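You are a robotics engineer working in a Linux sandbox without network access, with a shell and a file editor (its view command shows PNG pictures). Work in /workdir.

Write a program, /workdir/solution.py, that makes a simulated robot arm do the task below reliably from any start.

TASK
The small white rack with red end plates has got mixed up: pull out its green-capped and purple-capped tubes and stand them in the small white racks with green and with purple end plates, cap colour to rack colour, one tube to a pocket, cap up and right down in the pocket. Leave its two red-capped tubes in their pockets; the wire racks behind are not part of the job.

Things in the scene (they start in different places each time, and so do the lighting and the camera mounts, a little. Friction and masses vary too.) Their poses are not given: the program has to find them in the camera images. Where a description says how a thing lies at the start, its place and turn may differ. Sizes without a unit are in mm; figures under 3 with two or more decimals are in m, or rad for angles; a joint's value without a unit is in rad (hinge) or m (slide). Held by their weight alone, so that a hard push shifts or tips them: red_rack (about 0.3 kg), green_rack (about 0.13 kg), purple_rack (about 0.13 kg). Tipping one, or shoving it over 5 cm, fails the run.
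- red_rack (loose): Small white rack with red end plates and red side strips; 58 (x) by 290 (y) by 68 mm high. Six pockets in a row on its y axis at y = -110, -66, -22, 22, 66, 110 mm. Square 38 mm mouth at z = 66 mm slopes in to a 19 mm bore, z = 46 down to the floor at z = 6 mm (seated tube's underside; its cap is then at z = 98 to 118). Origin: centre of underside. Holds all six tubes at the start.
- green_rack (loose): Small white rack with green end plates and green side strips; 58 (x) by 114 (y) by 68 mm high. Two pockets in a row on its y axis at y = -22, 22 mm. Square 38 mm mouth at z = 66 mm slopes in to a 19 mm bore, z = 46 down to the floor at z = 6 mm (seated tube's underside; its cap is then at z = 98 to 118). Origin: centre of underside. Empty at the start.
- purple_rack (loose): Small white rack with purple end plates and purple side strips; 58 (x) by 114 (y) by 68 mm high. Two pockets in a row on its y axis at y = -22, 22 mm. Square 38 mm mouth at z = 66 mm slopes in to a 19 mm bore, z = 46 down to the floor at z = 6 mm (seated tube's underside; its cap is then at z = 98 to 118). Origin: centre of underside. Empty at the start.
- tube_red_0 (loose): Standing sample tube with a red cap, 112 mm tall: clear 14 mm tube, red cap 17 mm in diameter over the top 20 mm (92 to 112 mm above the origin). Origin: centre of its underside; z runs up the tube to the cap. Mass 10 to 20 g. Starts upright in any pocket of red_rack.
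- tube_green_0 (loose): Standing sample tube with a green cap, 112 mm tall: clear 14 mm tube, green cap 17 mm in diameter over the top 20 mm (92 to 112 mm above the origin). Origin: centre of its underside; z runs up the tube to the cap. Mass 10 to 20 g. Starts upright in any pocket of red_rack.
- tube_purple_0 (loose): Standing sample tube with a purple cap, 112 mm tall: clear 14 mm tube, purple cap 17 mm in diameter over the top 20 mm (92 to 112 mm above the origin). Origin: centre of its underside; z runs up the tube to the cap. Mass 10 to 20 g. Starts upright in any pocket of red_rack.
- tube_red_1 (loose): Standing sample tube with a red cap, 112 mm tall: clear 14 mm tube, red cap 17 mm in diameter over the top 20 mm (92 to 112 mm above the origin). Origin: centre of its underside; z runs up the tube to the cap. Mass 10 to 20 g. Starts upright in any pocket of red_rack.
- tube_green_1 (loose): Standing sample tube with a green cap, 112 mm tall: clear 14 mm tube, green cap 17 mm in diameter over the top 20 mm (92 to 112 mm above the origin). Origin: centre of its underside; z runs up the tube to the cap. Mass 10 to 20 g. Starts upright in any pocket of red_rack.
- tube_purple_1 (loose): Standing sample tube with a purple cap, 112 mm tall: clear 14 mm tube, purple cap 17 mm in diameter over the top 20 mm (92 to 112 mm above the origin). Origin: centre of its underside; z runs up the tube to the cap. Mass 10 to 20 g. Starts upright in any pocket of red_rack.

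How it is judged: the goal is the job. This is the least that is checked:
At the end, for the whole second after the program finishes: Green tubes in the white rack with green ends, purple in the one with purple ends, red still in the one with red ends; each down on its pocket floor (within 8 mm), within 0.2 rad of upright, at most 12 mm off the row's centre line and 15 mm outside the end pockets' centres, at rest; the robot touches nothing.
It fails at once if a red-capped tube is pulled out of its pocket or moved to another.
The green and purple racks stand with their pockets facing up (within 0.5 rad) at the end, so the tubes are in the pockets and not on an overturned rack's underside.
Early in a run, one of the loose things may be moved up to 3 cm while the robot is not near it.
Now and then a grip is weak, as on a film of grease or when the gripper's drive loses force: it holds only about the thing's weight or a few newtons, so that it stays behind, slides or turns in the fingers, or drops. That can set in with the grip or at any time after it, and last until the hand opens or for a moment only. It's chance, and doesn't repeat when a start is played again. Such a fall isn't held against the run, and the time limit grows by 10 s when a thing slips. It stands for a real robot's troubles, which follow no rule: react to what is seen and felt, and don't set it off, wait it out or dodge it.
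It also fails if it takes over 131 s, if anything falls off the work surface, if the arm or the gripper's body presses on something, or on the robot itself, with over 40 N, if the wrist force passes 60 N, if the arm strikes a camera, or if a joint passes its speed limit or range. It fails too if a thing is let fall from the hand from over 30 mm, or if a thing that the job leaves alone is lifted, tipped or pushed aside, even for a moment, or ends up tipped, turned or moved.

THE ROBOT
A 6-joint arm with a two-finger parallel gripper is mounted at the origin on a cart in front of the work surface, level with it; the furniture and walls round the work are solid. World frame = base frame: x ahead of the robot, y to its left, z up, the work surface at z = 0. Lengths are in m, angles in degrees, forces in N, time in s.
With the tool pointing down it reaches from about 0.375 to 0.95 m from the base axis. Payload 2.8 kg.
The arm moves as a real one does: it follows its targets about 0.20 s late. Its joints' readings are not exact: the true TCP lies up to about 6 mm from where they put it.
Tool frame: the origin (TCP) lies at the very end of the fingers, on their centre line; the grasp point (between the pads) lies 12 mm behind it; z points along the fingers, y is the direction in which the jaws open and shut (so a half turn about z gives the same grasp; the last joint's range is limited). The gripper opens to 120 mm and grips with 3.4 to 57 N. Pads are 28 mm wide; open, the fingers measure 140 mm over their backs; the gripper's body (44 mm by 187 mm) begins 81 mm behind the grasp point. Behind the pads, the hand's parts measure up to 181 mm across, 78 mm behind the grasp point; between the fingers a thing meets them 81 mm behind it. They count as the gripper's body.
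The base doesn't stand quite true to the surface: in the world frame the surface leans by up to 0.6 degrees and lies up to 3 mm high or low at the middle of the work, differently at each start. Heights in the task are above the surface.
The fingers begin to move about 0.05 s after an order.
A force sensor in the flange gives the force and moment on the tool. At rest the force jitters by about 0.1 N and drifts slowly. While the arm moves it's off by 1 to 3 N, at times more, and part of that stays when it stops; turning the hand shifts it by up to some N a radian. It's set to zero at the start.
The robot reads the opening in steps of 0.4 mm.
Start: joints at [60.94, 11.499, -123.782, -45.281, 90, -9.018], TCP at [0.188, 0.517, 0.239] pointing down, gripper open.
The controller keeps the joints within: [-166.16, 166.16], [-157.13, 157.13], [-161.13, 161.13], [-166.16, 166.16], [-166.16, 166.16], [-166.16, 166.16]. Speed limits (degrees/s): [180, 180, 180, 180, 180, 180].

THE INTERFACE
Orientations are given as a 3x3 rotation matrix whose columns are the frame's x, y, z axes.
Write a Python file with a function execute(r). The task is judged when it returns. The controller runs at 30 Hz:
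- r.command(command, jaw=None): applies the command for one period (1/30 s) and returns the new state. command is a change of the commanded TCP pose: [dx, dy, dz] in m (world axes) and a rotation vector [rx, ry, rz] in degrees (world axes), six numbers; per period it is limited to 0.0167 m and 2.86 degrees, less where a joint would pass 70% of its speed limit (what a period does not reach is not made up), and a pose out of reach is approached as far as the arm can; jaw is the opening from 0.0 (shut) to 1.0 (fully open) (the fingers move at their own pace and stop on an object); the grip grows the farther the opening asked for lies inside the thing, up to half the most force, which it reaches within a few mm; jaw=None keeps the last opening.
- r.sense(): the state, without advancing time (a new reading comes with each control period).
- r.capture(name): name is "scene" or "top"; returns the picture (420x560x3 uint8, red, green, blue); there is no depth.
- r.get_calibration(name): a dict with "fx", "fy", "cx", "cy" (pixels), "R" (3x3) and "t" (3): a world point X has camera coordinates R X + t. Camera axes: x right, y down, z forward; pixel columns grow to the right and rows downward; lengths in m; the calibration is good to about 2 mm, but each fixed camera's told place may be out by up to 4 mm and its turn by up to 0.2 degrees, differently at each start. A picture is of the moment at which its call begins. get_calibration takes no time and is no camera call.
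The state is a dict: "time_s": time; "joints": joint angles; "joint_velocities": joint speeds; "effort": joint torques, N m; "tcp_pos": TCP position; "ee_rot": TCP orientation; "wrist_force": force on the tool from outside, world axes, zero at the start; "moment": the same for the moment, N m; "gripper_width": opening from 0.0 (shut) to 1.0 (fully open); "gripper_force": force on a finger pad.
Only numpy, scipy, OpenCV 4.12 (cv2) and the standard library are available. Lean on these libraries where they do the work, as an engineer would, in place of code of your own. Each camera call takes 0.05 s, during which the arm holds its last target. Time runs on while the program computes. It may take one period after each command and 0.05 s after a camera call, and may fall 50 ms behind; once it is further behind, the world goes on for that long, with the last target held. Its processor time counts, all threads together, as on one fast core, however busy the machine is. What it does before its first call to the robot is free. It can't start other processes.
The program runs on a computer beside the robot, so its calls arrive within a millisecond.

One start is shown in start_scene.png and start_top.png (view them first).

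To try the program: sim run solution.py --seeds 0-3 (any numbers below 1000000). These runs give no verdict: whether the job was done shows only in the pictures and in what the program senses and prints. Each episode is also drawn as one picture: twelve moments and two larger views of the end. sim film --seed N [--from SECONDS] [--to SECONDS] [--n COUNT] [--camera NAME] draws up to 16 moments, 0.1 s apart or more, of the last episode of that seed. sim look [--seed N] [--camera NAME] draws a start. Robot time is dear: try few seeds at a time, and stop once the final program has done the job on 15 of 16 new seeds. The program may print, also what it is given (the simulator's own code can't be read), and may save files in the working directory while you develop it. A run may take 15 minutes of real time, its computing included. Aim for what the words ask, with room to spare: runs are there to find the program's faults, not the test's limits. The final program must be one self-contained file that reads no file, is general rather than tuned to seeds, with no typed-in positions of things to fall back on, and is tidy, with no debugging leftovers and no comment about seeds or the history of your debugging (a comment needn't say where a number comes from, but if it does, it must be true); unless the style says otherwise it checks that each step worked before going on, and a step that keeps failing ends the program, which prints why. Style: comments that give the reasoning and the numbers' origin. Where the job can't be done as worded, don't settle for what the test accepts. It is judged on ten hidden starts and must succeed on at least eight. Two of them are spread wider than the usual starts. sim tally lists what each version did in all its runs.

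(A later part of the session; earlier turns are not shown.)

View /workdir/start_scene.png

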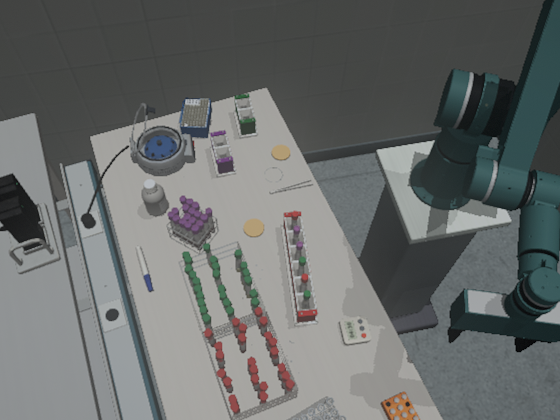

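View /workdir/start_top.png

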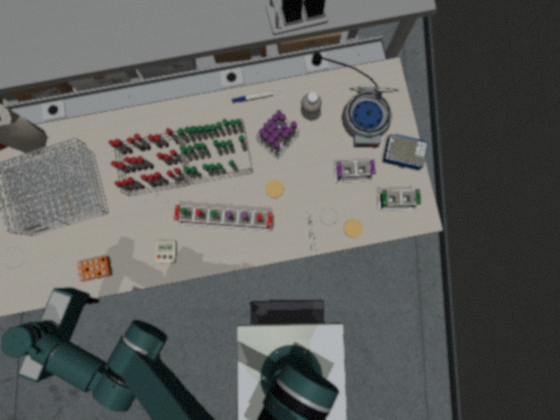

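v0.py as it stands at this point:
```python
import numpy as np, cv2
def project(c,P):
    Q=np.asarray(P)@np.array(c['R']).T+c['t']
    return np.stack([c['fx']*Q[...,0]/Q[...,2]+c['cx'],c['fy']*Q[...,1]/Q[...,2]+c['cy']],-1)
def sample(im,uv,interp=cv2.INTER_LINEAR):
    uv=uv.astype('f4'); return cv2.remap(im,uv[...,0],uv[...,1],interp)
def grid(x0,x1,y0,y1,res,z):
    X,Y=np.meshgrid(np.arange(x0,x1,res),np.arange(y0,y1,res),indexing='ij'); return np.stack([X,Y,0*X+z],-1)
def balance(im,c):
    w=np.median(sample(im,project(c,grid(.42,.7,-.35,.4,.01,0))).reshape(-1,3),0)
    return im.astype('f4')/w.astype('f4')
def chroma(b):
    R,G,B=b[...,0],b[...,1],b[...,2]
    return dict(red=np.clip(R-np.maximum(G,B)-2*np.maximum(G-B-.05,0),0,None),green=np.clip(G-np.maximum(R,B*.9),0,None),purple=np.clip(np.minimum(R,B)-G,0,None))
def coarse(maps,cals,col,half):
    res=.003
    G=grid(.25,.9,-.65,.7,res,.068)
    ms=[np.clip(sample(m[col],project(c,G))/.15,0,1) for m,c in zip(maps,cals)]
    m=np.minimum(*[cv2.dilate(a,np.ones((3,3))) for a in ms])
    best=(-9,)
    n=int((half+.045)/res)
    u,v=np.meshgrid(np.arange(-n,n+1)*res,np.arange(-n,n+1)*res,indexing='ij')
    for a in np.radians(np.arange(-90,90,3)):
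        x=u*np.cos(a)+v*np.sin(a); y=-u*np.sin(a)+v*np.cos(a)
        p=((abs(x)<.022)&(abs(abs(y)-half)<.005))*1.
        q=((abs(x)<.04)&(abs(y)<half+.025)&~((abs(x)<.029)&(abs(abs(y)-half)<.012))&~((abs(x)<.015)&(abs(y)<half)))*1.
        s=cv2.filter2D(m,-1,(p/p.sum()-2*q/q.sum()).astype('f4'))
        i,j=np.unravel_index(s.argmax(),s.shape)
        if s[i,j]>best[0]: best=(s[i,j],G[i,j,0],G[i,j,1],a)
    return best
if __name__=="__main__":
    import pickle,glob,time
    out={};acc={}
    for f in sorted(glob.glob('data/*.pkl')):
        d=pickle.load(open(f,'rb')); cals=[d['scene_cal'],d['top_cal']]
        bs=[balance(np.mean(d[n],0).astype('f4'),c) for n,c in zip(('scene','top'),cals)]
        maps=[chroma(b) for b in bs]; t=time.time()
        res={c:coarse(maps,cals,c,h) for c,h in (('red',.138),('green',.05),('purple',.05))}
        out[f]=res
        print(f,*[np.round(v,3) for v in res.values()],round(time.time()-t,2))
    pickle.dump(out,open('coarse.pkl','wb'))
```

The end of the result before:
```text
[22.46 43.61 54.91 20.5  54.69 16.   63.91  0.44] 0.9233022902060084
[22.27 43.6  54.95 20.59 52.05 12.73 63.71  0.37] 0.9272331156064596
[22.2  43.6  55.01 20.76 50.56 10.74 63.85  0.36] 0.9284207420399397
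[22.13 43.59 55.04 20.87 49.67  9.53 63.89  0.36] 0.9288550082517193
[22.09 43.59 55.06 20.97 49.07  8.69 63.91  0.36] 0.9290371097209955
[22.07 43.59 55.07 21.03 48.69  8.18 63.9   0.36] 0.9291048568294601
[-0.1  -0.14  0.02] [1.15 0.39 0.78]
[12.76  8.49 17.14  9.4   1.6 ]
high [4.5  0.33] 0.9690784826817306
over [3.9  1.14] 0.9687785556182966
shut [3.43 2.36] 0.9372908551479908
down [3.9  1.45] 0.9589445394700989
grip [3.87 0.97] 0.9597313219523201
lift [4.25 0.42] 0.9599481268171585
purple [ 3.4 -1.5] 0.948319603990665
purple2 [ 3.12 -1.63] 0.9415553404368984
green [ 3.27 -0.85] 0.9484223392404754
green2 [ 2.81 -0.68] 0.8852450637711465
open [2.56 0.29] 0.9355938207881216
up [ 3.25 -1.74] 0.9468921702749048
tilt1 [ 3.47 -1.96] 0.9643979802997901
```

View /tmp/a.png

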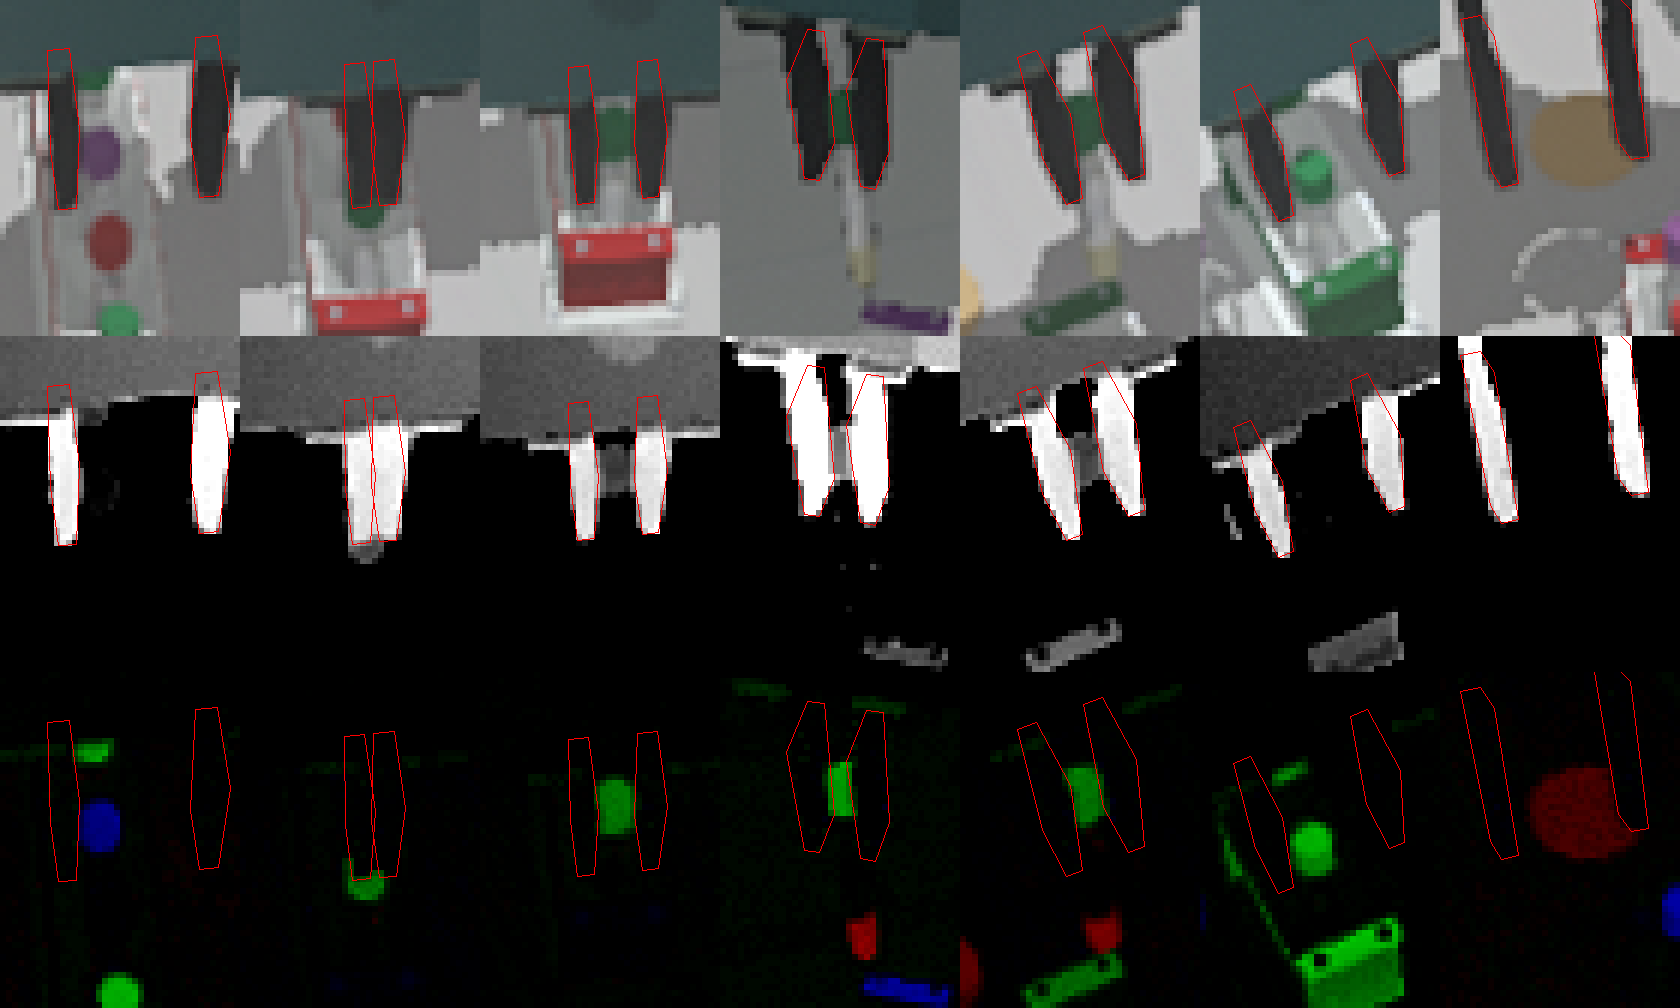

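```bash
cd /workdir; cat > solution.py <<'E'
"""Sort the green- and purple-capped tubes from the red rack into the racks of their colour.

The told camera poses and the arm's readings can disagree by over a centimetre, and a
pocket's bore leaves a tube only 2.5 mm. So racks, caps, fingers and the held tube are all
measured in the same picture of the scene camera, where those errors cancel, and the wrist
force guides the last millimetres. Lengths are in m, angles in rad, forces in N.
"""
import itertools

import cv2
import numpy as np
from scipy.optimize import least_squares
from scipy.spatial.transform import Rotation
from scipy.special import ndtr

UP = np.array([0.0, 0.0, 1.0])
DT = 1 / 30
COLOURS = ("red", "green", "purple")

# Sizes given in the task.
PITCH = 0.044
FLOOR_Z, BORE_TOP_Z, RACK_TOP_Z = 0.006, 0.046, 0.068
CAP_RADIUS, CAP_HALF = 0.0085, 0.010
CAP_UP = 0.102                      # tube's underside to the middle of its cap
CAP_Z = FLOOR_Z + CAP_UP
JAW_SPAN = 0.120

# Measured in the pictures: the yellow liquid that marks a tube's lower end.
LIQUID_UP, LIQUID_HALF, LIQUID_RADIUS = 0.011, 0.009, 0.006

GRASP_Z = 0.085     # fingertips 17 mm over the rack, the whole cap between the fingers
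HOVER_Z = 0.148     # fingertips 30 mm over the caps, the cap in view below them
CARRY_Z = 0.245     # a tube held by the last of its cap would still pass over the others
OPENING = 0.040     # 11 mm of room on each side of a cap
FIRM_GRIP = 15.0    # a sound grip reads 28 N


class Retry(Exception):
    """A step did not work; the scene has to be looked at afresh."""


class GiveUp(Exception):
    """The job cannot be finished."""


# ---------------------------------------------------------------- geometry

def unit(v):
    return v / np.linalg.norm(v)


def turn(rotvec):
    return Rotation.from_rotvec(rotvec).as_matrix()


def rotvec(matrix):
    return Rotation.from_matrix(matrix).as_rotvec()


def pointing_down(yaw):
    """Tool orientation whose jaws open along the x axis of a rack with this yaw."""
    return turn(yaw * UP) @ np.array([[0.0, 1, 0], [1, 0, 0], [0, 0, -1]])


def box(xs, ys, zs):
    return np.array(list(itertools.product(xs, ys, zs)), float)


def cylinder(centre, axis, radius, half):
    u = unit(np.cross(axis, np.eye(3)[np.argmin(np.abs(axis))]))
    t = np.linspace(0, 2 * np.pi, 12, endpoint=False)[:, None]
    ring = centre + radius * (np.cos(t) * u + np.sin(t) * np.cross(axis, u))
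    return np.vstack([ring - half * axis, ring + half * axis])


def cap_solid(centre, axis=UP):
    return cylinder(centre, axis, CAP_RADIUS, CAP_HALF)


def finger_solids(pos, rot, width):
    """The fingers' lower 60 mm, with sizes fitted to their outlines in the pictures."""
    inner = width / 2 + 0.001
    return [np.vstack([box((-0.013, 0.013), (s * inner, s * (inner + 0.008)), (0,)),
                       box((-0.017, 0.017), (s * inner, s * (inner + 0.009)), (-0.06,))])
            @ rot.T + pos for s in (-1, 1)]


def body_solids(pos, rot):
    """The gripper's body and the finger carriages under it, a little enlarged."""
    return [b @ rot.T + pos for b in (box((-0.024, 0.024), (-0.096, 0.096), (-0.088, -0.17)),
                                      box((-0.020, 0.020), (-0.060, 0.060), (-0.070, -0.09)))]


def grid(xs, ys, z):
    x, y = np.meshgrid(xs, ys, indexing="ij")
    return np.dstack([x, y, np.full_like(x, z)])


# ---------------------------------------------------------------- pictures

class View:
    """One picture with its calibration, split into maps of the colours that matter."""

    def __init__(self, robot, name, white=None):
        cal = robot.get_calibration(name)
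        self.rot, self.shift = np.array(cal["R"]), np.array(cal["t"])
        self.focal = np.array([cal["fx"], cal["fy"]])
        self.centre = np.array([cal["cx"], cal["cy"]])
        self.eye = -self.rot.T @ self.shift
        self.blur = 0.5 if name == "scene" else 1.0     # edge softness in pixels
        picture = robot.capture(name).astype(np.float32)
        if white is None:   # bare bench fills most of the area in front of the robot
            bench = grid(np.arange(0.42, 0.7, 0.01), np.arange(-0.35, 0.4, 0.01), 0.0)
            white = np.median(self.sample(picture, bench), axis=(0, 1))
        self.white = white
        self.rgb = picture / white
        r, g, b = cv2.split(self.rgb)
        self.value = np.maximum(np.maximum(r, g), b)
        # Dividing by brightness keeps a colour's strength the same in shadow.
        self.maps = {name: np.maximum(m, 0) / (self.value + 0.1) for name, m in (
            ("red", r - g - 2 * np.abs(g - b)), ("green", g - np.maximum(r, b)),
            ("purple", np.minimum(r, b) - g), ("yellow", np.minimum(r, g) - b - np.abs(r - g)))}

    def project(self, points):
        q = points @ self.rot.T + self.shift
        return self.focal * q[..., :2] / q[..., 2:] + self.centre

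    def sample(self, image, points):
        uv = self.project(points).astype(np.float32)
        return cv2.remap(image, uv[..., 0], uv[..., 1], cv2.INTER_LINEAR)

    def across(self, point):
        """Two unit vectors square to the line of sight: the directions this camera measures."""
        ray = unit(point - self.eye)
        side = unit(np.cross(ray, UP))
        return np.array([side, np.cross(ray, side)])

    def at_height(self, point, z):
        """The point at height z on the line of sight through `point`."""
        return self.eye + (point - self.eye) * (z - self.eye[2]) / (point[2] - self.eye[2])

    def mask(self, solids, grow=0):
        """The pixels that convex solids cover, grown by some pixels."""
        out = np.zeros(self.value.shape, np.uint8)
        for solid in solids:
            cv2.fillConvexPoly(out, cv2.convexHull(np.round(self.project(solid)).astype(np.int32)), 1)
        return cv2.dilate(out, cv2.getStructuringElement(cv2.MORPH_ELLIPSE, (2 * grow + 1,) * 2)) > 0

    def layers(self, solids, pixels):
        """How much of each pixel each convex solid fills; earlier solids hide later ones."""
        columns, left = [], 1.0
        for solid in solids:
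            uv = self.project(solid)
            hull = uv[cv2.convexHull(uv.astype(np.float32), returnPoints=False)[:, 0]]
            edges = np.roll(hull, -1, axis=0) - hull
            normals = edges[:, ::-1] * [-1, 1] / (np.linalg.norm(edges, axis=1)[:, None] + 1e-9)
            cover = ndtr((pixels @ normals.T - (hull * normals).sum(1)).min(1) / self.blur)
            columns.append(cover * left)
            left = left * (1 - cover)
        return np.stack(columns, axis=1)

    def fit(self, image, region, model, starts, least=0.1):
        """Fit the outline of model(x), a list of solids, to a colour map within a region.

        Refines the best of `starts`. Each solid gets its own colour strength, of at least
        `least`. Returns x and the share of the map explained (0 if too little is in view).
        """
        v, u = np.nonzero(region)
        starts = np.array(starts, float)
        if len(u) < 12:
            return starts[0], 0.0
        pixels, seen = np.column_stack([u, v]).astype(float), image[v, u].astype(float)

        def residual(x):
            parts = self.layers(model(x), pixels)
            return parts @ np.maximum(np.linalg.lstsq(parts, seen, rcond=1e-3)[0], least) - seen

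        start = min(starts, key=lambda x: np.sum(residual(x) ** 2))
        best = least_squares(lambda d: residual(start + d * 0.002), np.zeros(len(start)),
                             ftol=1e-3, xtol=1e-2, max_nfev=15)
        return start + best.x * 0.002, max(0.0, 1 - 2 * best.cost / (seen @ seen + 1e-9))

    def locate(self, image, solids, reach, hidden=(), least=0.1):
        """How far from where they are expected some solids appear, and the fit's quality."""
        point = np.vstack(solids).mean(0)
        axes = self.across(point)
        pixel = np.linalg.norm(point - self.eye) / self.focal[0]
        visible = ~self.mask(hidden)
        steps = np.linspace(-reach, reach, 2 * int(np.ceil(reach / 0.004)) + 1)
        x, starts, grow = np.zeros(2), list(itertools.product(steps, steps)), int(reach / pixel) + 2

        def model(x):
            return [s + x @ axes for s in solids]

        for _ in range(2):      # a wide search, then a fit that sees only the near surroundings
            x, quality = self.fit(image, self.mask(model(x), grow) & visible, model, starts, least)
            starts, grow = [x], 2
        return x @ axes, quality


class Rack:
    """A rack's pose (x, y, yaw), and the colour of the cap in each pocket (or None)."""

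    def __init__(self, colour, count):
        self.colour = colour
        self.offsets = (np.arange(count) - (count - 1) / 2) * PITCH
        self.end = count * PITCH / 2        # where the end plates begin
        self.pose = None
        self.tubes = [None] * count

    def place(self, points, pose=None):
        x, y, yaw = self.pose if pose is None else pose
        return np.asarray(points, float) @ turn(yaw * UP).T + [x, y, 0]

    def pocket(self, index, z):
        return self.place([0, self.offsets[index], z])

    def plates(self, eye, pose=None):
        """The coloured parts in plain view (sizes fitted to the pictures): the end plates'
        wider tops, and the plate whose outer face is turned to the camera."""
        parts = [box((-0.0225, 0.0225), (s * self.end, s * (self.end + 0.0115)), (z, RACK_TOP_Z))
                 for s, z in ((1, 0.064), (-1, 0.066))]
        along = (eye - self.place([0, 0, 0])) @ turn(self.pose[2] * UP)[:, 1]
        if along > self.end:
            parts.append(box((-0.021, 0.021), (self.end, self.end + 0.005), (0.008, 0.066)))
        return [self.place(p, pose) for p in parts]

    def search(self, views, xs, ys, yaws):
        """Find the pair of end plates roughly: two coloured bars with no colour round them.

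        The views are resampled onto the plane of the plates' tops, where only things at
        that height coincide. Tubes in the wire racks fail the empty surround.
        """
        step = xs[1] - xs[0]
        points = grid(xs, ys, RACK_TOP_Z)
        seen = np.min([cv2.dilate(np.minimum(v.sample(v.maps[self.colour], points) / 0.15, 1),
                                  np.ones((3, 3))) for v in views], axis=0)
        middle = self.end + 0.006
        n = int((middle + 0.04) / step)
        cells = grid(*[np.arange(-n, n + 1) * step] * 2, 0.0)
        best = -np.inf
        for yaw in yaws:
            x, y, _ = np.abs(cells @ turn(yaw * UP)).transpose(2, 0, 1)
            bars = (x < 0.022) & (np.abs(y - middle) < 0.005)
            surround = ((x < 0.04) & (y < middle + 0.025) & ~((x < 0.015) & (y < middle))
                        & ~((x < 0.029) & (np.abs(y - middle) < 0.012)))
            kernel = bars / bars.sum() - 2 * surround / surround.sum()
            score = cv2.filter2D(seen, -1, kernel.astype(np.float32))
            i, j = np.unravel_index(score.argmax(), score.shape)
            if score[i, j] > best:
                best, self.pose = score[i, j], np.array([xs[i], ys[j], yaw])
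        if best < 0.4:      # a rack in full view scores over 0.7
            raise Retry(f"the {self.colour} rack is not to be seen")

    def refine(self, view, hidden=(), reach=0.012):
        """Fit the pose to the end plates and, on the long rack, to its row of caps."""
        caps = [i for i, tube in enumerate(self.tubes) if tube]
        image, fitted = view.maps[self.colour], []
        if self.colour == "red":    # its far plate can be hidden behind a cap
            image, fitted = sum(view.maps[c] for c in COLOURS), caps
        else:                       # tubes set down by the robot may lean
            hidden = list(hidden) + [cylinder(self.pocket(i, CAP_Z), UP, 0.013, 0.013) for i in caps]

        def model(pose):
            return ([cap_solid(self.place([0, self.offsets[i], CAP_Z], pose)) for i in fitted]
                    + self.plates(view.eye, pose))

        steps = np.arange(-reach, reach + 1e-6, 0.006)
        starts = [self.pose + [dx, dy, 0] for dx in steps for dy in steps]
        grow = int(reach / 0.0025) + 2
        visible = ~view.mask(hidden, 1)
        for final in (False, True):
            region = view.mask(model(self.pose), grow) & visible
            if final:       # leave out the side strip that faces the camera
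                side = np.sign((view.eye - self.place([0, 0, 0])) @ turn(self.pose[2] * UP)[:, 0])
                region &= ~view.mask([self.place(box((side * 0.024, side * 0.028),
                                                     (-self.end, self.end - 0.01), (0.005, 0.056)))], 1)
            self.pose, quality = view.fit(image, region, model, starts)
            starts, grow = [self.pose], 3
        print("   rack", self.colour, np.round(self.pose, 4), round(quality, 2))  # DEV
        if quality < 0.65:
            raise Retry(f"the {self.colour} rack is not where it was, or is hidden")

    def cap_colour(self, views, index):
        """The colour of the cap that all the views show over a pocket, or None."""
        around = cylinder(self.pocket(index, CAP_Z), UP, 0.017, 0.013)
        shares = []
        for view in views:
            region = view.mask([around])
            size = view.mask([cap_solid(self.pocket(index, CAP_Z))]).sum()
            off_plates = region & ~view.mask(self.plates(view.eye)[:2])
            shares.append([np.sum(view.maps[c][off_plates if c == self.colour else region] > 0.11) / size
                           for c in COLOURS])
        shares = np.min(shares, axis=0)
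        print("     pocket", self.colour, index, np.round(shares, 2))  # DEV
        return COLOURS[shares.argmax()] if shares.max() > 0.15 else None


# ---------------------------------------------------------------- arm

class Arm:
    """Smooth, force-guarded motion. `pos` and `rot` are the commanded pose."""

    def __init__(self, robot):
        self.robot = robot
        self.state = robot.sense()
        self.pos, self.rot = self.state["tcp_pos"], self.state["ee_rot"]
        self.home = (self.pos, self.rot)
        self.jaw = None
        self.holding = False

    @property
    def width(self):
        return self.state["gripper_width"] * JAW_SPAN

    def step(self, pos, rot):
        change = np.r_[pos - self.pos, np.degrees(rotvec(rot @ self.rot.T))]
        self.state = self.robot.command(change, self.jaw)
        self.pos, self.rot = pos, rot
        if self.holding and self.width < 0.010:     # narrower than any part of a tube
            self.holding = False
            raise Retry("the tube slipped out of the fingers")

    def wait(self, seconds):
        """Hold still; returns the mean wrist force."""
        forces = []
        for _ in range(round(seconds / DT)):
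            self.step(self.pos, self.rot)
            forces.append(self.state["wrist_force"])
        return np.mean(forces, axis=0)

    def move(self, pos, rot=None, speed=0.4, limit=12.0, settle=True):
        """Go along a straight line with this peak speed; back off on meeting a force."""
        rot = self.rot if rot is None else rot
        pos0, rot0, force0 = self.pos, self.rot, self.state["wrist_force"]
        spin, length = rotvec(rot @ rot0.T), np.linalg.norm(pos - pos0)
        # A half cosine peaks at pi/2 of its mean speed. The turn stays under 1.2 rad/s
        # (the controller allows 1.5) and the acceleration under 1.2 m/s2.
        seconds = np.pi / 2 * max(length / speed, np.linalg.norm(spin) / 1.2, np.sqrt(length / 0.6), 0.1)
        count = int(np.ceil(seconds / DT))
        shares = list(0.5 - 0.5 * np.cos(np.pi * np.arange(1, count + 1) / count))
        path = [(pos0, rot0)]
        for share in shares + [1.0] * (11 if settle else 0):    # 0.37 s outlasts the arm's lag
            path.append((pos0 + share * (pos - pos0), turn(share * spin) @ rot0))
            self.step(*path[-1])
            if np.linalg.norm(self.state["wrist_force"] - force0) > limit:
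                for pose in path[-2:-16:-1]:
                    self.step(*pose)
                self.wait(0.3)
                raise Retry("the hand met something on its way")
        if settle:      # at rest and free, the reading shows any part of a command not carried out
            self.pos, self.rot = self.state["tcp_pos"], self.state["ee_rot"]

    def go(self, pos, rot=None, **options):
        """Move, then take up what is left of the way."""
        rot = self.rot if rot is None else rot
        self.move(pos, rot, **options)
        if np.linalg.norm(self.pos - pos) > 0.002 or np.linalg.norm(rotvec(rot @ self.rot.T)) > 0.01:
            self.move(pos, rot, **options)
        if np.linalg.norm(self.pos - pos) > 0.006:
            raise Retry("the arm cannot reach its target")

    def rise(self, z, **options):
        if self.pos[2] < z - 0.005:
            self.move(np.r_[self.pos[:2], z], **options)

    def open(self, width=OPENING):
        self.holding, self.jaw = False, width / JAW_SPAN
        self.wait(0.4)

    def grip(self):
        self.jaw = 0.0
        self.wait(0.5)
        if not 0.011 < self.width < 0.021:
            raise Retry("there is no tube between the fingers")
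        if self.state["gripper_force"] < FIRM_GRIP:
            raise Retry("the grip is weak")
        self.holding = True

    def feel_down(self, distance):
        """Lower a held tube into a pocket whose floor is about `distance` below it.

        The hand gives way sideways to the push of the sloping mouth and stops pressing at
        3 N. Returns whether the tube came to a firm stop.
        """
        force0, end = self.wait(0.2), self.pos[2] - distance
        force, pressed = np.zeros(3), 0
        for _ in range(round(8 / DT)):
            force += 0.5 * (self.state["wrist_force"] - force0 - force)
            left = self.pos[2] - end
            # The arm runs on for 0.2 s at about 2 N/mm, so go slowly where a touch may come.
            speed = 0.045 if 0.010 < left < BORE_TOP_Z - FLOOR_Z - 0.008 else 0.018
            sink = speed if force[2] < 3 else -0.003 * max(force[2] - 6, 0)
            push = np.linalg.norm(force[:2])
            aside = force[:2] * max(1 - 1.2 / max(push, 1e-6), 0) * 0.002   # 1.2 N is sensor error
            pressed = pressed + 1 if force[2] >= 3 else 0
            if pressed > (4 if left < 0.012 else 30):
                return True
            if left < -0.011:       # any lower and the fingertips would near the rack
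                break
            self.step(self.pos + DT * np.r_[aside, -sink], self.rot)
        self.wait(0.25)
        return False


# ---------------------------------------------------------------- the job

class Sorter:
    def __init__(self, robot):
        self.robot = robot
        self.arm = Arm(robot)
        self.racks = {"red": Rack("red", 6), "green": Rack("green", 2), "purple": Rack("purple", 2)}
        self.white = {}
        # Where the scene camera shows the hand, less where the arm's readings put it.
        self.offset = np.zeros(3)

    def look(self, name="scene"):
        view = View(self.robot, name, self.white.get(name))
        self.white[name] = view.white
        return view

    def hand(self):
        """The TCP's position as the scene camera sees it, and its orientation."""
        return self.arm.state["tcp_pos"] + self.offset, self.arm.state["ee_rot"]

    def hand_solids(self):
        return finger_solids(*self.hand(), self.arm.width) + body_solids(*self.hand())

    def sight_fingers(self, view):
        """Update the hand's offset from the outline of the black fingers."""
        solids = self.hand_solids()
        near = view.mask(solids[:2], 5) & ~view.mask(solids[2:], 2)
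        black = np.percentile(view.value[near], 8) if near.any() else 0.25
        dark = np.clip((1.9 * black + 0.04 - view.value) / (0.7 * black + 0.02), 0, 1)
        shift, quality = view.locate(dark, solids[:2], 0.012, solids[2:], least=0.9)
        print("   fingers", np.round((self.offset + shift) * 1000, 1), round(quality, 2), round(black, 2))  # DEV
        if quality > 0.7 and np.linalg.norm(self.offset + shift) < 0.02:    # more than all errors together
            self.offset = self.offset + shift

    def survey(self):
        """From the start pose, where the arm hides nothing, find all racks and their tubes."""
        scene, top = self.look(), self.look("top")
        for rack in self.racks.values():
            rack.search([scene, top], np.arange(0.27, 0.85, 0.003), np.arange(-0.6, 0.66, 0.003),
                        np.radians(np.arange(-88, 90, 4)))
            # Each camera has its own error, so each gets its own pose to read the caps by.
            rack.tubes = [None] * len(rack.offsets)
            rack.refine(top) if rack.colour != "red" else None
            rack.tubes = [rack.cap_colour([top], i) for i in range(len(rack.offsets))]
            rack.refine(scene)
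        print("survey:", {c: r.tubes for c, r in self.racks.items()})

    def park(self):
        self.arm.rise(CARRY_Z, speed=0.25)
        self.arm.move(*self.arm.home, speed=0.5)

    def facing(self, rack, point):
        """Hand orientation for a pocket: jaws across the row, clear of the neighbours, but
        turned up to 15 degrees so that the scene camera sees between the fingers."""
        to_eye = self.eye - point
        wanted = np.arctan2(-to_eye[0], to_eye[1])
        return pointing_down(np.clip(wanted, rack.pose[2] - 0.26, rack.pose[2] + 0.26))

    def pick(self, rack, index):
        """Draw a tube from its pocket. Returns its cap's centre and its axis in the tool frame."""
        arm, colour = self.arm, rack.tubes[index]
        cap = rack.pocket(index, CAP_Z)
        rot = self.facing(rack, cap)
        arm.jaw = OPENING / JAW_SPAN
        arm.move(np.r_[cap[:2], HOVER_Z + 0.04] - self.offset, rot, speed=0.5, settle=False)
        arm.go(np.r_[cap[:2], HOVER_Z] - self.offset, rot)
        view = self.look()
        self.sight_fingers(view)
        hidden = self.hand_solids() + (rack.plates(view.eye) if colour == rack.colour else [])
        shift, quality = view.locate(view.maps[colour], [cap_solid(cap)], 0.008, hidden)
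        print("   cap", np.round(shift * 1000, 1), round(quality, 2))  # DEV
        if quality < 0.6 or np.linalg.norm(shift) > 0.012:
            raise Retry("the cap is not where it was")
        cap = view.at_height(cap + shift, CAP_Z)
        arm.move(np.r_[cap[:2], HOVER_Z - 0.012] - self.offset, rot, settle=False)
        arm.go(np.r_[cap[:2], GRASP_Z] - self.offset, rot, speed=0.08, limit=6.0)
        pos, rot = self.hand()
        arm.grip()
        self.look()  # DEV
        rack.tubes[index] = None
        arm.move(np.r_[arm.pos[:2], CARRY_Z], speed=0.2)
        self.look()  # DEV
        return (cap - pos) @ rot * [1, 0, 1], UP @ rot      # the jaws centre it along y

    def sight_cap(self, view, colour, held):
        """The held tube's pose in the tool frame, corrected for any slide along its axis."""
        centre, axis = held
        pos, rot = self.hand()

        def model(x):
            return [cap_solid(pos + rot @ (centre + x[0] * axis), rot @ axis)]

        slides = np.arange(-0.036, 0.03, 0.004)[:, None]
        region = view.mask([np.vstack(model(slides[0]) + model(slides[-1]))], 1)
        plates = self.racks[colour].plates(view.eye)
        region &= ~view.mask(self.hand_solids() + plates)
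        (slide,), quality = view.fit(view.maps[colour], region, model, slides)
        print("   slide", round(slide * 1000, 1), round(quality, 2))  # DEV
        # Under 4 mm is within the measurement's own scatter.
        return (centre + slide * axis, axis) if quality > 0.5 and abs(slide) > 0.004 else held

    def sight_tip(self, view, held):
        """Where the held tube's underside is, by its yellow liquid, and the tube's axis."""
        pos, rot = self.hand()
        cap, axis = pos + rot @ held[0], rot @ held[1]
        liquid = cap - (CAP_UP - LIQUID_UP) * axis
        shift, quality = view.locate(view.maps["yellow"], [cylinder(liquid, axis, LIQUID_RADIUS, LIQUID_HALF)],
                                     0.012, self.hand_solids(), least=0.06)
        print("   tip", np.round((view.at_height(liquid + shift, liquid[2]) - liquid) * 1000, 1), round(quality, 2))  # DEV
        if quality > 0.6:
            axis = unit(cap - view.at_height(liquid + shift, liquid[2]))
        return cap - CAP_UP * axis, axis

    def stand(self, colour, held):
        """Carry the held tube to a free pocket of its rack, seat it and let go."""
        arm, rack = self.arm, self.racks[colour]
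        # The pocket nearer the scene camera comes first: a cap in the other hides an end plate.
        index = 1 if rack.tubes[1] is None else 0
        rot = self.facing(rack, rack.pocket(index, 0))
        arm.move(rack.pocket(index, CARRY_Z) - self.offset, rot, speed=0.35)
        view = self.look()
        self.sight_fingers(view)
        held = self.sight_cap(view, colour, held)
        rack.refine(view, self.hand_solids(), reach=0.036)
        rot = self.facing(rack, rack.pocket(index, 0))
        mouth = rack.pocket(index, RACK_TOP_Z + 0.014)
        for _ in range(3):
            arm.go(mouth - rot @ (held[0] - CAP_UP * held[1]) - self.offset, rot, speed=0.2, limit=6.0)
            view = self.look()
            self.sight_fingers(view)
            held = self.sight_cap(view, colour, held)
            tip, axis = self.sight_tip(view, held)
            held = (held[0], axis @ arm.rot)
            if axis[2] < np.cos(0.06):      # half the lean that the bore allows
                rot = turn(np.cross(axis, UP)) @ arm.rot
                continue
            arm.move(arm.pos + mouth - UP * 0.006 - tip, speed=0.1, limit=6.0)
            start = arm.pos
            stopped = arm.feel_down(mouth[2] - 0.006 - FLOOR_Z)
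            print("   felt", stopped, np.round((arm.state["tcp_pos"] - start + [0, 0, mouth[2] - 0.006 - FLOOR_Z]) * 1000, 1), np.round(arm.state["wrist_force"], 1))  # DEV
            held = self.sight_cap(self.look(), colour, held)
            pos, now = self.hand()
            if (pos + now @ (held[0] - CAP_UP * held[1]))[2] < FLOOR_Z + 0.015:
                break
            arm.rise(start[2] + 0.005, speed=0.1)
        else:
            raise Retry("the tube does not go into its pocket")
        arm.move(arm.pos + 0.001 * UP, settle=False)
        arm.open()
        rack.tubes[index] = colour
        arm.move(np.r_[arm.pos[:2], CARRY_Z - 0.02], speed=0.3)

    def misplaced(self):
        return [(rack, i) for rack in self.racks.values() for i, tube in enumerate(rack.tubes)
                if tube not in (None, "red", rack.colour)]

    def run(self):
        self.eye = self.look().eye
        for _ in range(6):
            try:
                self.survey()
                if not self.misplaced():
                    print("done")
                    return
                while self.misplaced():
                    rack, index = self.misplaced()[0]
                    colour = rack.tubes[index]
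                    print(f"{self.arm.state['time_s']:.0f} s: {colour} tube from pocket {index}")
                    self.stand(colour, self.pick(rack, index))
                    self.racks["red"].refine(self.look(), self.hand_solids())
            except Retry as why:
                print(f"{self.arm.state['time_s']:.0f} s: {why}")
                if self.arm.pos[2] > 0.15 and self.arm.holding:
                    return
                self.arm.open()
            self.park()


def execute(r):
    Sorter(r).run()
E
cat > wrap.py <<'E'

_execute = execute
def execute(r):
    import pickle, os
    class Rec:
        def __init__(s): s.log=[]; s.pics=[]; s.st=r.sense()
        def command(s,c,jaw=None):
            s.st=r.command(c,jaw); s.log.append(dict(s.st,cmd=c,jaw=jaw)); return s.st
        def sense(s): return r.sense()
        def capture(s,n):
            p=r.capture(n); s.pics.append((n,s.st,p)); return p
        def get_calibration(s,n): return r.get_calibration(n)
    rec=Rec(); cal={n:r.get_calibration(n) for n in('scene','top')}
    name='rec/%d.pkl'%(int(abs(cal['top']['t'][0])*1e7)%1000000); print('REC',name)
    try: _execute(rec)
    finally: pickle.dump((rec.log,rec.pics,cal),open(name,'wb'))
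E
cat > go.sh <<'E'
#!/bin/bash
# usage: go.sh seeds [extra file]
cat solution.py $2 wrap.py > dev.py; sim run dev.py --seeds $1 > last.log; cat last.log >> all.log
python3 - <<'P'
import re,os
for seed,f in re.findall(r'seed (\d+): [^\n]*\n(?:(?!seed \d+:).)*?REC (rec/\d+.pkl)',open('last.log').read(),re.S):
    if os.path.exists(f): os.rename(f,'rec/s%s.pkl'%seed)
P
E
chmod +x go.sh; mkdir -p rec
cat > offline.py <<'E'
import solution as S, pickle, glob, time, numpy as np
class Fake:
    def __init__(s,d): s.d=d
    def sense(s): return s.d['state']
    def capture(s,n): return s.d[n][0]
    def get_calibration(s,n): return s.d[n+'_cal']
for f in sorted(glob.glob('data/*.pkl')):
    s=S.Sorter(Fake(pickle.load(open(f,'rb')))); t=time.process_time()
    try: s.survey()
    except S.Retry as e: print('FAIL',e)
    print(f,round(time.process_time()-t,2))
E
OMP_NUM_THREADS=1 python3 offline.py > off.log; head -18 off.log; grep -E "survey|FAIL|data" off.log; grep rack off.log | awk '{print $2,$NF}' | sort | awk '{a[$1]=a[$1]" "$2} END{for(k in a)print k,a[k]}'
```

```text
     pocket red 0 [0.   0.   0.63]
     pocket red 1 [1.14 0.   0.  ]
     pocket red 2 [0.   0.79 0.  ]
     pocket red 3 [0.   0.   0.67]
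     pocket red 4 [1.07 0.   0.  ]
     pocket red 5 [0.02 0.86 0.  ]
   rack red [ 0.455   0.0528 -0.1767] 0.93
   rack green [ 0.6154 -0.0206  0.2228] 0.9
     pocket green 0 [0. 0. 0.]
     pocket green 1 [0. 0. 0.]
   rack green [ 0.6071 -0.0189  0.2252] 0.9
   rack purple [ 0.5354 -0.3584 -0.4949] 0.93
     pocket purple 0 [0. 0. 0.]
     pocket purple 1 [0. 0. 0.]
   rack purple [ 0.5272 -0.3556 -0.4952] 0.94
survey: {'red': ['purple', 'red', 'green', 'purple', 'red', 'green'], 'green': [None, None], 'purple': [None, None]}
data/00.pkl 0.74
     pocket red 0 [0.   0.76 0.  ]
survey: {'red': ['purple', 'red', 'green', 'purple', 'red', 'green'], 'green': [None, None], 'purple': [None, None]}
data/00.pkl 0.74
survey: {'red': ['green', 'purple', 'purple', 'green', 'red', 'red'], 'green': [None, None], 'purple': [None, None]}
data/01.pkl 0.75
survey: {'red': ['red', 'purple', 'purple', 'red', 'green', 'green'], 'green': [None, None], 'purple': [None, None]}
data/02.pkl 0.72
survey: {'red': ['purple', 'green', 'red', 'red', 'purple', 'green'], 'green': [None, None], 'purple': [None, None]}
data/03.pkl 0.74
survey: {'red': ['green', 'purple', 'purple', 'red', 'red', 'green'], 'green': [None, None], 'purple': [None, None]}
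data/04.pkl 0.72
survey: {'red': ['purple', 'green', 'red', 'purple', 'red', 'green'], 'green': [None, None], 'purple': [None, None]}
data/05.pkl 0.71
survey: {'red': ['green', 'purple', 'red', 'purple', 'green', 'red'], 'green': [None, None], 'purple': [None, None]}
data/06.pkl 0.72
survey: {'red': ['red', 'purple', 'green', 'green', 'purple', 'red'], 'green': [None, None], 'purple': [None, None]}
data/07.pkl 0.72
survey: {'red': ['red', 'green', 'green', 'purple', 'red', 'purple'], 'green': [None, None], 'purple': [None, None]}
data/08.pkl 0.75
survey: {'red': ['green', 'green', 'purple', 'red', 'purple', 'red'], 'green': [None, None], 'purple': [None, None]}
data/09.pkl 0.72
survey: {'red': ['green', 'purple', 'red', 'purple', 'red', 'green'], 'green': [None, None], 'purple': [None, None]}
data/10.pkl 0.71
survey: {'red': ['red', 'red', 'green', 'purple', 'purple', 'green'], 'green': [None, None], 'purple': [None, None]}
data/11.pkl 0.73
survey: {'red': ['red', 'green', 'purple', 'green', 'red', 'purple'], 'green': [None, None], 'purple': [None, None]}
data/12.pkl 0.72
survey: {'red': ['purple', 'red', 'green', 'red', 'purple', 'green'], 'green': [None, None], 'purple': [None, None]}
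data/13.pkl 0.69
survey: {'red': ['purple', 'green', 'red', 'red', 'purple', 'green'], 'green': [None, None], 'purple': [None, None]}
data/14.pkl 0.7
survey: {'red': ['green', 'purple', 'red', 'red', 'green', 'purple'], 'green': [None, None], 'purple': [None, None]}
data/15.pkl 0.71
survey: {'red': ['purple', 'purple', 'green', 'red', 'green', 'red'], 'green': [None, None], 'purple': [None, None]}
data/16.pkl 0.7
survey: {'red': ['red', 'green', 'purple', 'red', 'green', 'purple'], 'green': [None, None], 'purple': [None, None]}
data/17.pkl 0.7
purple  0.87 0.9 0.9 0.91 0.92 0.92 0.92 0.93 0.93 0.93 0.93 0.93 0.93 0.93 0.93 0.93 0.93 0.93 0.93 0.94 0.94 0.94 0.94 0.94 0.94 0.94 0.94 0.95 0.95 0.95 0.95 0.95 0.95 0.95 0.96 0.96
red  0.91 0.91 0.92 0.92 0.92 0.92 0.92 0.92 0.93 0.93 0.93 0.93 0.93 0.94 0.94 0.95 0.95 0.95
green  0.83 0.84 0.86 0.88 0.88 0.89 0.89 0.89 0.9 0.9 0.9 0.9 0.9 0.91 0.91 0.91 0.91 0.91 0.91 0.92 0.92 0.92 0.92 0.92 0.92 0.92 0.93 0.93 0.93 0.93 0.93 0.93 0.94 0.94 0.95 0.95
```

```bash
cd /workdir; python3 - <<'E'
s=open('solution.py').read()
s=s.replace("def fit(self, image, region, model, starts, least=0.1):","def fit(self, image, region, model, starts, least=0.1, scale=0.002):")
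s=s.replace("start + d * 0.002","start + d * scale").replace("start + best.x * 0.002","start + best.x * scale")
s=s.replace("view.fit(image, region, model, starts)\n","view.fit(image, region, model, starts,\n                                          scale=np.array([1, 1, 1 / self.end]) * 0.002)\n")
open('solution.py','w').write(s)
E
./go.sh 0-2; grep -v "pocket .* \[" last.log
```

```text
seed 0: ran (72.11 s, 2.23 s of it while the program computed)
  peaks (forces smoothed over 0.04 s; joint_speed as a share of its limit): {'wrist_N': 15.99, 'joint_speed': 0.43}
  printed:
    REC rec/521953.pkl
       rack red [ 0.455   0.0528 -0.1767] 0.93
       rack green [ 0.6154 -0.0206  0.2228] 0.9
       rack green [ 0.6071 -0.0189  0.2254] 0.9
       rack purple [ 0.5354 -0.3584 -0.4949] 0.93
       rack purple [ 0.5272 -0.3556 -0.4954] 0.94
    survey: {'red': ['purple', 'red', 'green', 'purple', 'red', 'green'], 'green': [None, None], 'purple': [None, None]}
    0 s: purple tube from pocket 0
       fingers [-3.3  0.6  0.3] 0.91 0.25
       cap [-0.8 -0.   0.2] 0.93
       fingers [-3.9 -1.5  2.8] 0.91 0.17
       slide -0.6 0.92
       rack purple [ 0.5272 -0.3553 -0.5003] 0.95
       fingers [-3.2 -0.5  1.6] 0.9 0.19
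       slide 0.4 0.94
       tip [28.3 38.1 -0. ] 0.0
       felt True [ 0.9 -3.8 -1.9] [-4.2  1.6 15.1]
       slide 0.2 0.96
       rack red [ 0.453   0.0534 -0.1979] 0.94
    18 s: green tube from pocket 2
       fingers [-3.4  1.1  0.6] 0.95 0.27
       cap [-0.9  0.   0.2] 0.95
       fingers [-3.6 -0.1  1.5] 0.85 0.28
       slide 1.3 0.98
       rack green [ 0.6165 -0.0058  0.2237] 0.91
       fingers [-2.7  1.3  0.4] 0.81 0.27
       slide 3.9 0.98
       tip [-0.2  0.8 -0. ] 0.82
       felt True [ 2.5 -2.4 -1.8] [-5.7  1.  15.4]
       slide 2.9 0.99
       rack red [ 0.4491  0.0543 -0.2071] 0.94
    34 s: purple tube from pocket 3
       fingers [-3.2  1.9  0.2] 0.95 0.27
       cap [-0.   1.  -0.6] 0.95
       fingers [-4.1 -0.3  2.9] 0.91 0.16
       slide 0.1 0.93
       rack purple [ 0.5273 -0.3546 -0.5025] 0.94
       fingers [-4.1 -0.4  3. ] 0.88 0.17
       slide -0.6 0.91
       tip [-15.7  45.8  -0. ] 0.0
       felt True [ 0.7 -3.3 -1.4] [-3.6  2.2 15.3]
       slide -2.9 0.59
       rack red [ 0.4458  0.0549 -0.2   ] 0.93
    50 s: green tube from pocket 5
       fingers [-3.1  3.   1. ] 0.97 0.28
       cap [ 0.2 -1.2  0.6] 0.95
       fingers [-3.4  0.5  3. ] 0.85 0.27
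       slide -0.3 0.97
       rack green [ 0.6173 -0.0058  0.2275] 0.89
       fingers [-3.   1.6  2.2] 0.86 0.27
       slide 1.5 0.98
       tip [0.3 2.6 0. ] 0.81
       felt True [ 2.5 -2.3 -1. ] [-5.7  0.4 14.5]
       slide 1.0 0.46
       rack red [ 0.4451  0.055  -0.1908] 0.94
       rack red [ 0.445   0.0551 -0.1907] 0.93
       rack green [ 0.6257 -0.0071  0.216 ] 0.86
       rack green [ 0.6169 -0.0061  0.2202] 0.91
       rack purple [ 0.5359 -0.3581 -0.4898] 0.87
       rack purple [ 0.5276 -0.3551 -0.4939] 0.95
    survey: {'red': [None, 'red', None, None, 'red', 'red'], 'green': ['green', 'green'], 'purple': ['purple', 'purple']}
    done
seed 1: ran (81.55 s, 2.85 s of it while the program computed)
  peaks (forces smoothed over 0.04 s; joint_speed as a share of its limit): {'wrist_N': 18.2, 'joint_speed': 0.42}
  printed:
    REC rec/438326.pkl
       rack red [0.3942 0.2801 0.1651] 0.91
       rack green [ 0.5946 -0.0391 -0.0876] 0.92
       rack green [ 0.6023 -0.039  -0.0824] 0.93
       rack purple [ 0.5375 -0.2415  0.045 ] 0.93
       rack purple [ 0.5451 -0.2409  0.0406] 0.95
    survey: {'red': ['green', 'purple', 'purple', 'green', 'red', 'red'], 'green': [None, None], 'purple': [None, None]}
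    0 s: green tube from pocket 0
       fingers [ 4.9  0.  -1.3] 0.85 0.06
       cap [-0.9 -0.6  0.5] 0.92
       fingers [ 4.8 -0.5 -0.9] 0.89 0.06
       slide 2.3 0.95
       rack green [ 0.5933 -0.0578 -0.0831] 0.9
       fingers [ 6.1 -0.4 -1. ] 0.81 0.07
       slide -0.5 0.99
       tip [1.1 2.1 0. ] 0.93
       felt True [ 1.8 -0.5 -3.1] [-2.9  2.4 13.9]
       slide 4.5 0.99
       rack red [0.3938 0.28   0.1608] 0.91
    17 s: purple tube from pocket 1
       fingers [ 4.3  0.2 -0.9] 0.85 0.05
       cap [-0.3 -0.6  0.4] 0.9
    21 s: the grip is weak
       rack red [0.3942 0.2802 0.1638] 0.91
       rack green [ 0.5859 -0.0575 -0.0866] 0.92
       rack green [ 0.5934 -0.0576 -0.0819] 0.94
       rack purple [ 0.5377 -0.2416  0.047 ] 0.93
       rack purple [ 0.5451 -0.2409  0.0404] 0.95
    survey: {'red': [None, 'purple', 'purple', 'green', 'red', 'red'], 'green': [None, 'green'], 'purple': [None, None]}
    25 s: purple tube from pocket 1
       fingers [ 4.5  0.6 -1.1] 0.88 0.06
       cap [ 1.9 -1.1  0.1] 0.9
       fingers [ 5.3 -1.6  1. ] 0.9 0.05
       slide -1.7 0.95
       rack purple [ 0.545  -0.2408  0.039 ] 0.95
       fingers [ 6.5 -1.   0.3] 0.72 0.04
       slide -0.3 0.93
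       tip [ 3.9 -0.2 -0. ] 0.0
       felt True [ 1.9 -1.9  0.1] [-2.8  2.8 17.8]
       slide -0.7 0.89
       rack red [0.3933 0.2801 0.1579] 0.92
    41 s: purple tube from pocket 2
       fingers [4.4 0.4 0.2] 0.87 0.06
       cap [-0.5 -0.   0.1] 0.9
       fingers [ 5.8  0.7 -0.3] 0.91 0.05
       slide 2.3 0.94
       rack purple [ 0.5452 -0.2408  0.0396] 0.95
       fingers [ 6.2  0.5 -0.1] 0.87 0.04
       slide 2.8 0.95
       tip [-1.7 16.5  0. ] 0.0
       felt True [ 1.5 -2.3 -1.7] [-3.   2.6 16.7]
       slide -0.4 0.59
       rack red [0.3909 0.2797 0.1502] 0.92
    59 s: green tube from pocket 3
       fingers [3.8 0.6 0.5] 0.89 0.06
       cap [ 0.2 -0.5  0.2] 0.95
       fingers [5.6 0.6 0.3] 0.81 0.06
       slide 2.6 0.96
       rack green [ 0.5935 -0.0574 -0.0835] 0.94
       fingers [ 6.  -0.8  1.4] 0.84 0.06
       slide -0.3 0.97
       tip [-0.6  1.6  0. ] 0.8
       felt True [ 2.5  0.1 -1.7] [-3.4  1.2 17.5]
       slide -1.4 0.3
       rack red [0.39   0.2796 0.1522] 0.92
       rack red [0.39   0.2796 0.1522] 0.92
       rack green [ 0.5858 -0.0575 -0.0831] 0.92
       rack green [ 0.5932 -0.0581 -0.0827] 0.94
       rack purple [ 0.5374 -0.241   0.0536] 0.81
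       rack purple [ 0.545  -0.2412  0.0388] 0.95
    survey: {'red': [None, None, None, None, 'red', 'red'], 'green': ['green', 'green'], 'purple': ['purple', 'purple']}
    done
seed 2: ran (73.25 s, 2.13 s of it while the program computed)
  peaks (forces smoothed over 0.04 s; joint_speed as a share of its limit): {'wrist_N': 18.21, 'joint_speed': 0.37}
  printed:
    REC rec/562717.pkl
       rack red [ 0.4436  0.144  -0.1447] 0.92
       rack green [ 0.6323 -0.0922 -0.4532] 0.9
       rack green [ 0.6302 -0.0819 -0.4422] 0.92
       rack purple [ 0.5113 -0.3415 -0.3451] 0.92
       rack purple [ 0.5112 -0.328  -0.346 ] 0.95
    survey: {'red': ['red', 'purple', 'purple', 'red', 'green', 'green'], 'green': [None, None], 'purple': [None, None]}
    0 s: purple tube from pocket 1
       fingers [ 2.2  4.1 -3. ] 0.85 0.08
       cap [-0.1  0.5 -0.3] 0.96
       fingers [ 2.8  2.6 -1.4] 0.87 0.05
       slide -2.6 0.95
       rack purple [ 0.521  -0.3014 -0.3417] 0.95
       fingers [ 3.3  3.3 -2.2] 0.87 0.07
       slide -1.8 0.97
       tip [  5.5 -66.7  -0. ] 0.38
       felt True [ 0.9 -3.3 -3. ] [-2.6  1.2 15.2]
       slide -1.4 0.98
       rack red [ 0.4415  0.1442 -0.1581] 0.93
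    18 s: purple tube from pocket 2
       fingers [ 2.1  4.5 -2.6] 0.86 0.08
       cap [-0.7  0.5 -0.2] 0.95
       fingers [ 2.8  3.3 -1.4] 0.89 0.05
       slide -1.4 0.94
       rack purple [ 0.5213 -0.3002 -0.3503] 0.95
       fingers [ 3.6  3.3 -1.5] 0.87 0.06
       slide -1.5 0.95
       tip [-29.9 -28.8   0. ] 0.0
       felt True [ 1.4 -2.6 -3.4] [-3.8  1.6 15.6]
       slide -2.2 0.48
       rack red [ 0.4384  0.1448 -0.1656] 0.93
    35 s: green tube from pocket 4
       fingers [ 1.1  5.  -1.9] 0.81 0.08
       cap [-1.8 -1.7  1.1] 0.97
       fingers [ 2.   4.7 -1.7] 0.88 0.09
       slide 1.9 0.99
       rack green [ 0.6303 -0.0819 -0.4412] 0.92
       fingers [ 2.8  4.1 -1.2] 0.84 0.09
       slide 0.4 0.99
       tip [-0.3  3.3  0. ] 0.83
       felt True [ 2.1 -0.7 -1.3] [-3.9  1.3 15.1]
       slide 0.5 1.0
       rack red [ 0.4361  0.1452 -0.1503] 0.93
    52 s: green tube from pocket 5
       fingers [ 1.2  5.7 -1.6] 0.85 0.07
       cap [-0.  -1.   0.4] 0.97
       fingers [ 2.4  4.9 -0.9] 0.86 0.08
       slide 0.1 0.99
       rack green [ 0.6302 -0.0819 -0.4426] 0.92
       fingers [ 2.8  4.7 -0.8] 0.83 0.08
       slide -0.8 0.99
       tip [0.8 2.6 0. ] 0.86
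       felt True [ 2.2 -1.4 -1.5] [-5.4  1.7 16.4]
       slide -0.2 0.77
       rack red [ 0.4354  0.1453 -0.1422] 0.93
       rack red [ 0.4354  0.1453 -0.1423] 0.92
       rack green [ 0.6322 -0.0921 -0.4532] 0.89
       rack green [ 0.6302 -0.0823 -0.443 ] 0.93
       rack purple [ 0.5223 -0.3105 -0.35  ] 0.87
       rack purple [ 0.5224 -0.2979 -0.3451] 0.95
    survey: {'red': ['red', None, None, 'red', None, 'red'], 'green': ['green', 'green'], 'purple': ['purple', 'purple']}
    done
seed 0 drawn, picture: /workdir/pics/film_25_0.png
seed 1 drawn, picture: /workdir/pics/film_25_1.png
seed 2 drawn, picture: /workdir/pics/film_25_2.png
3 run
```

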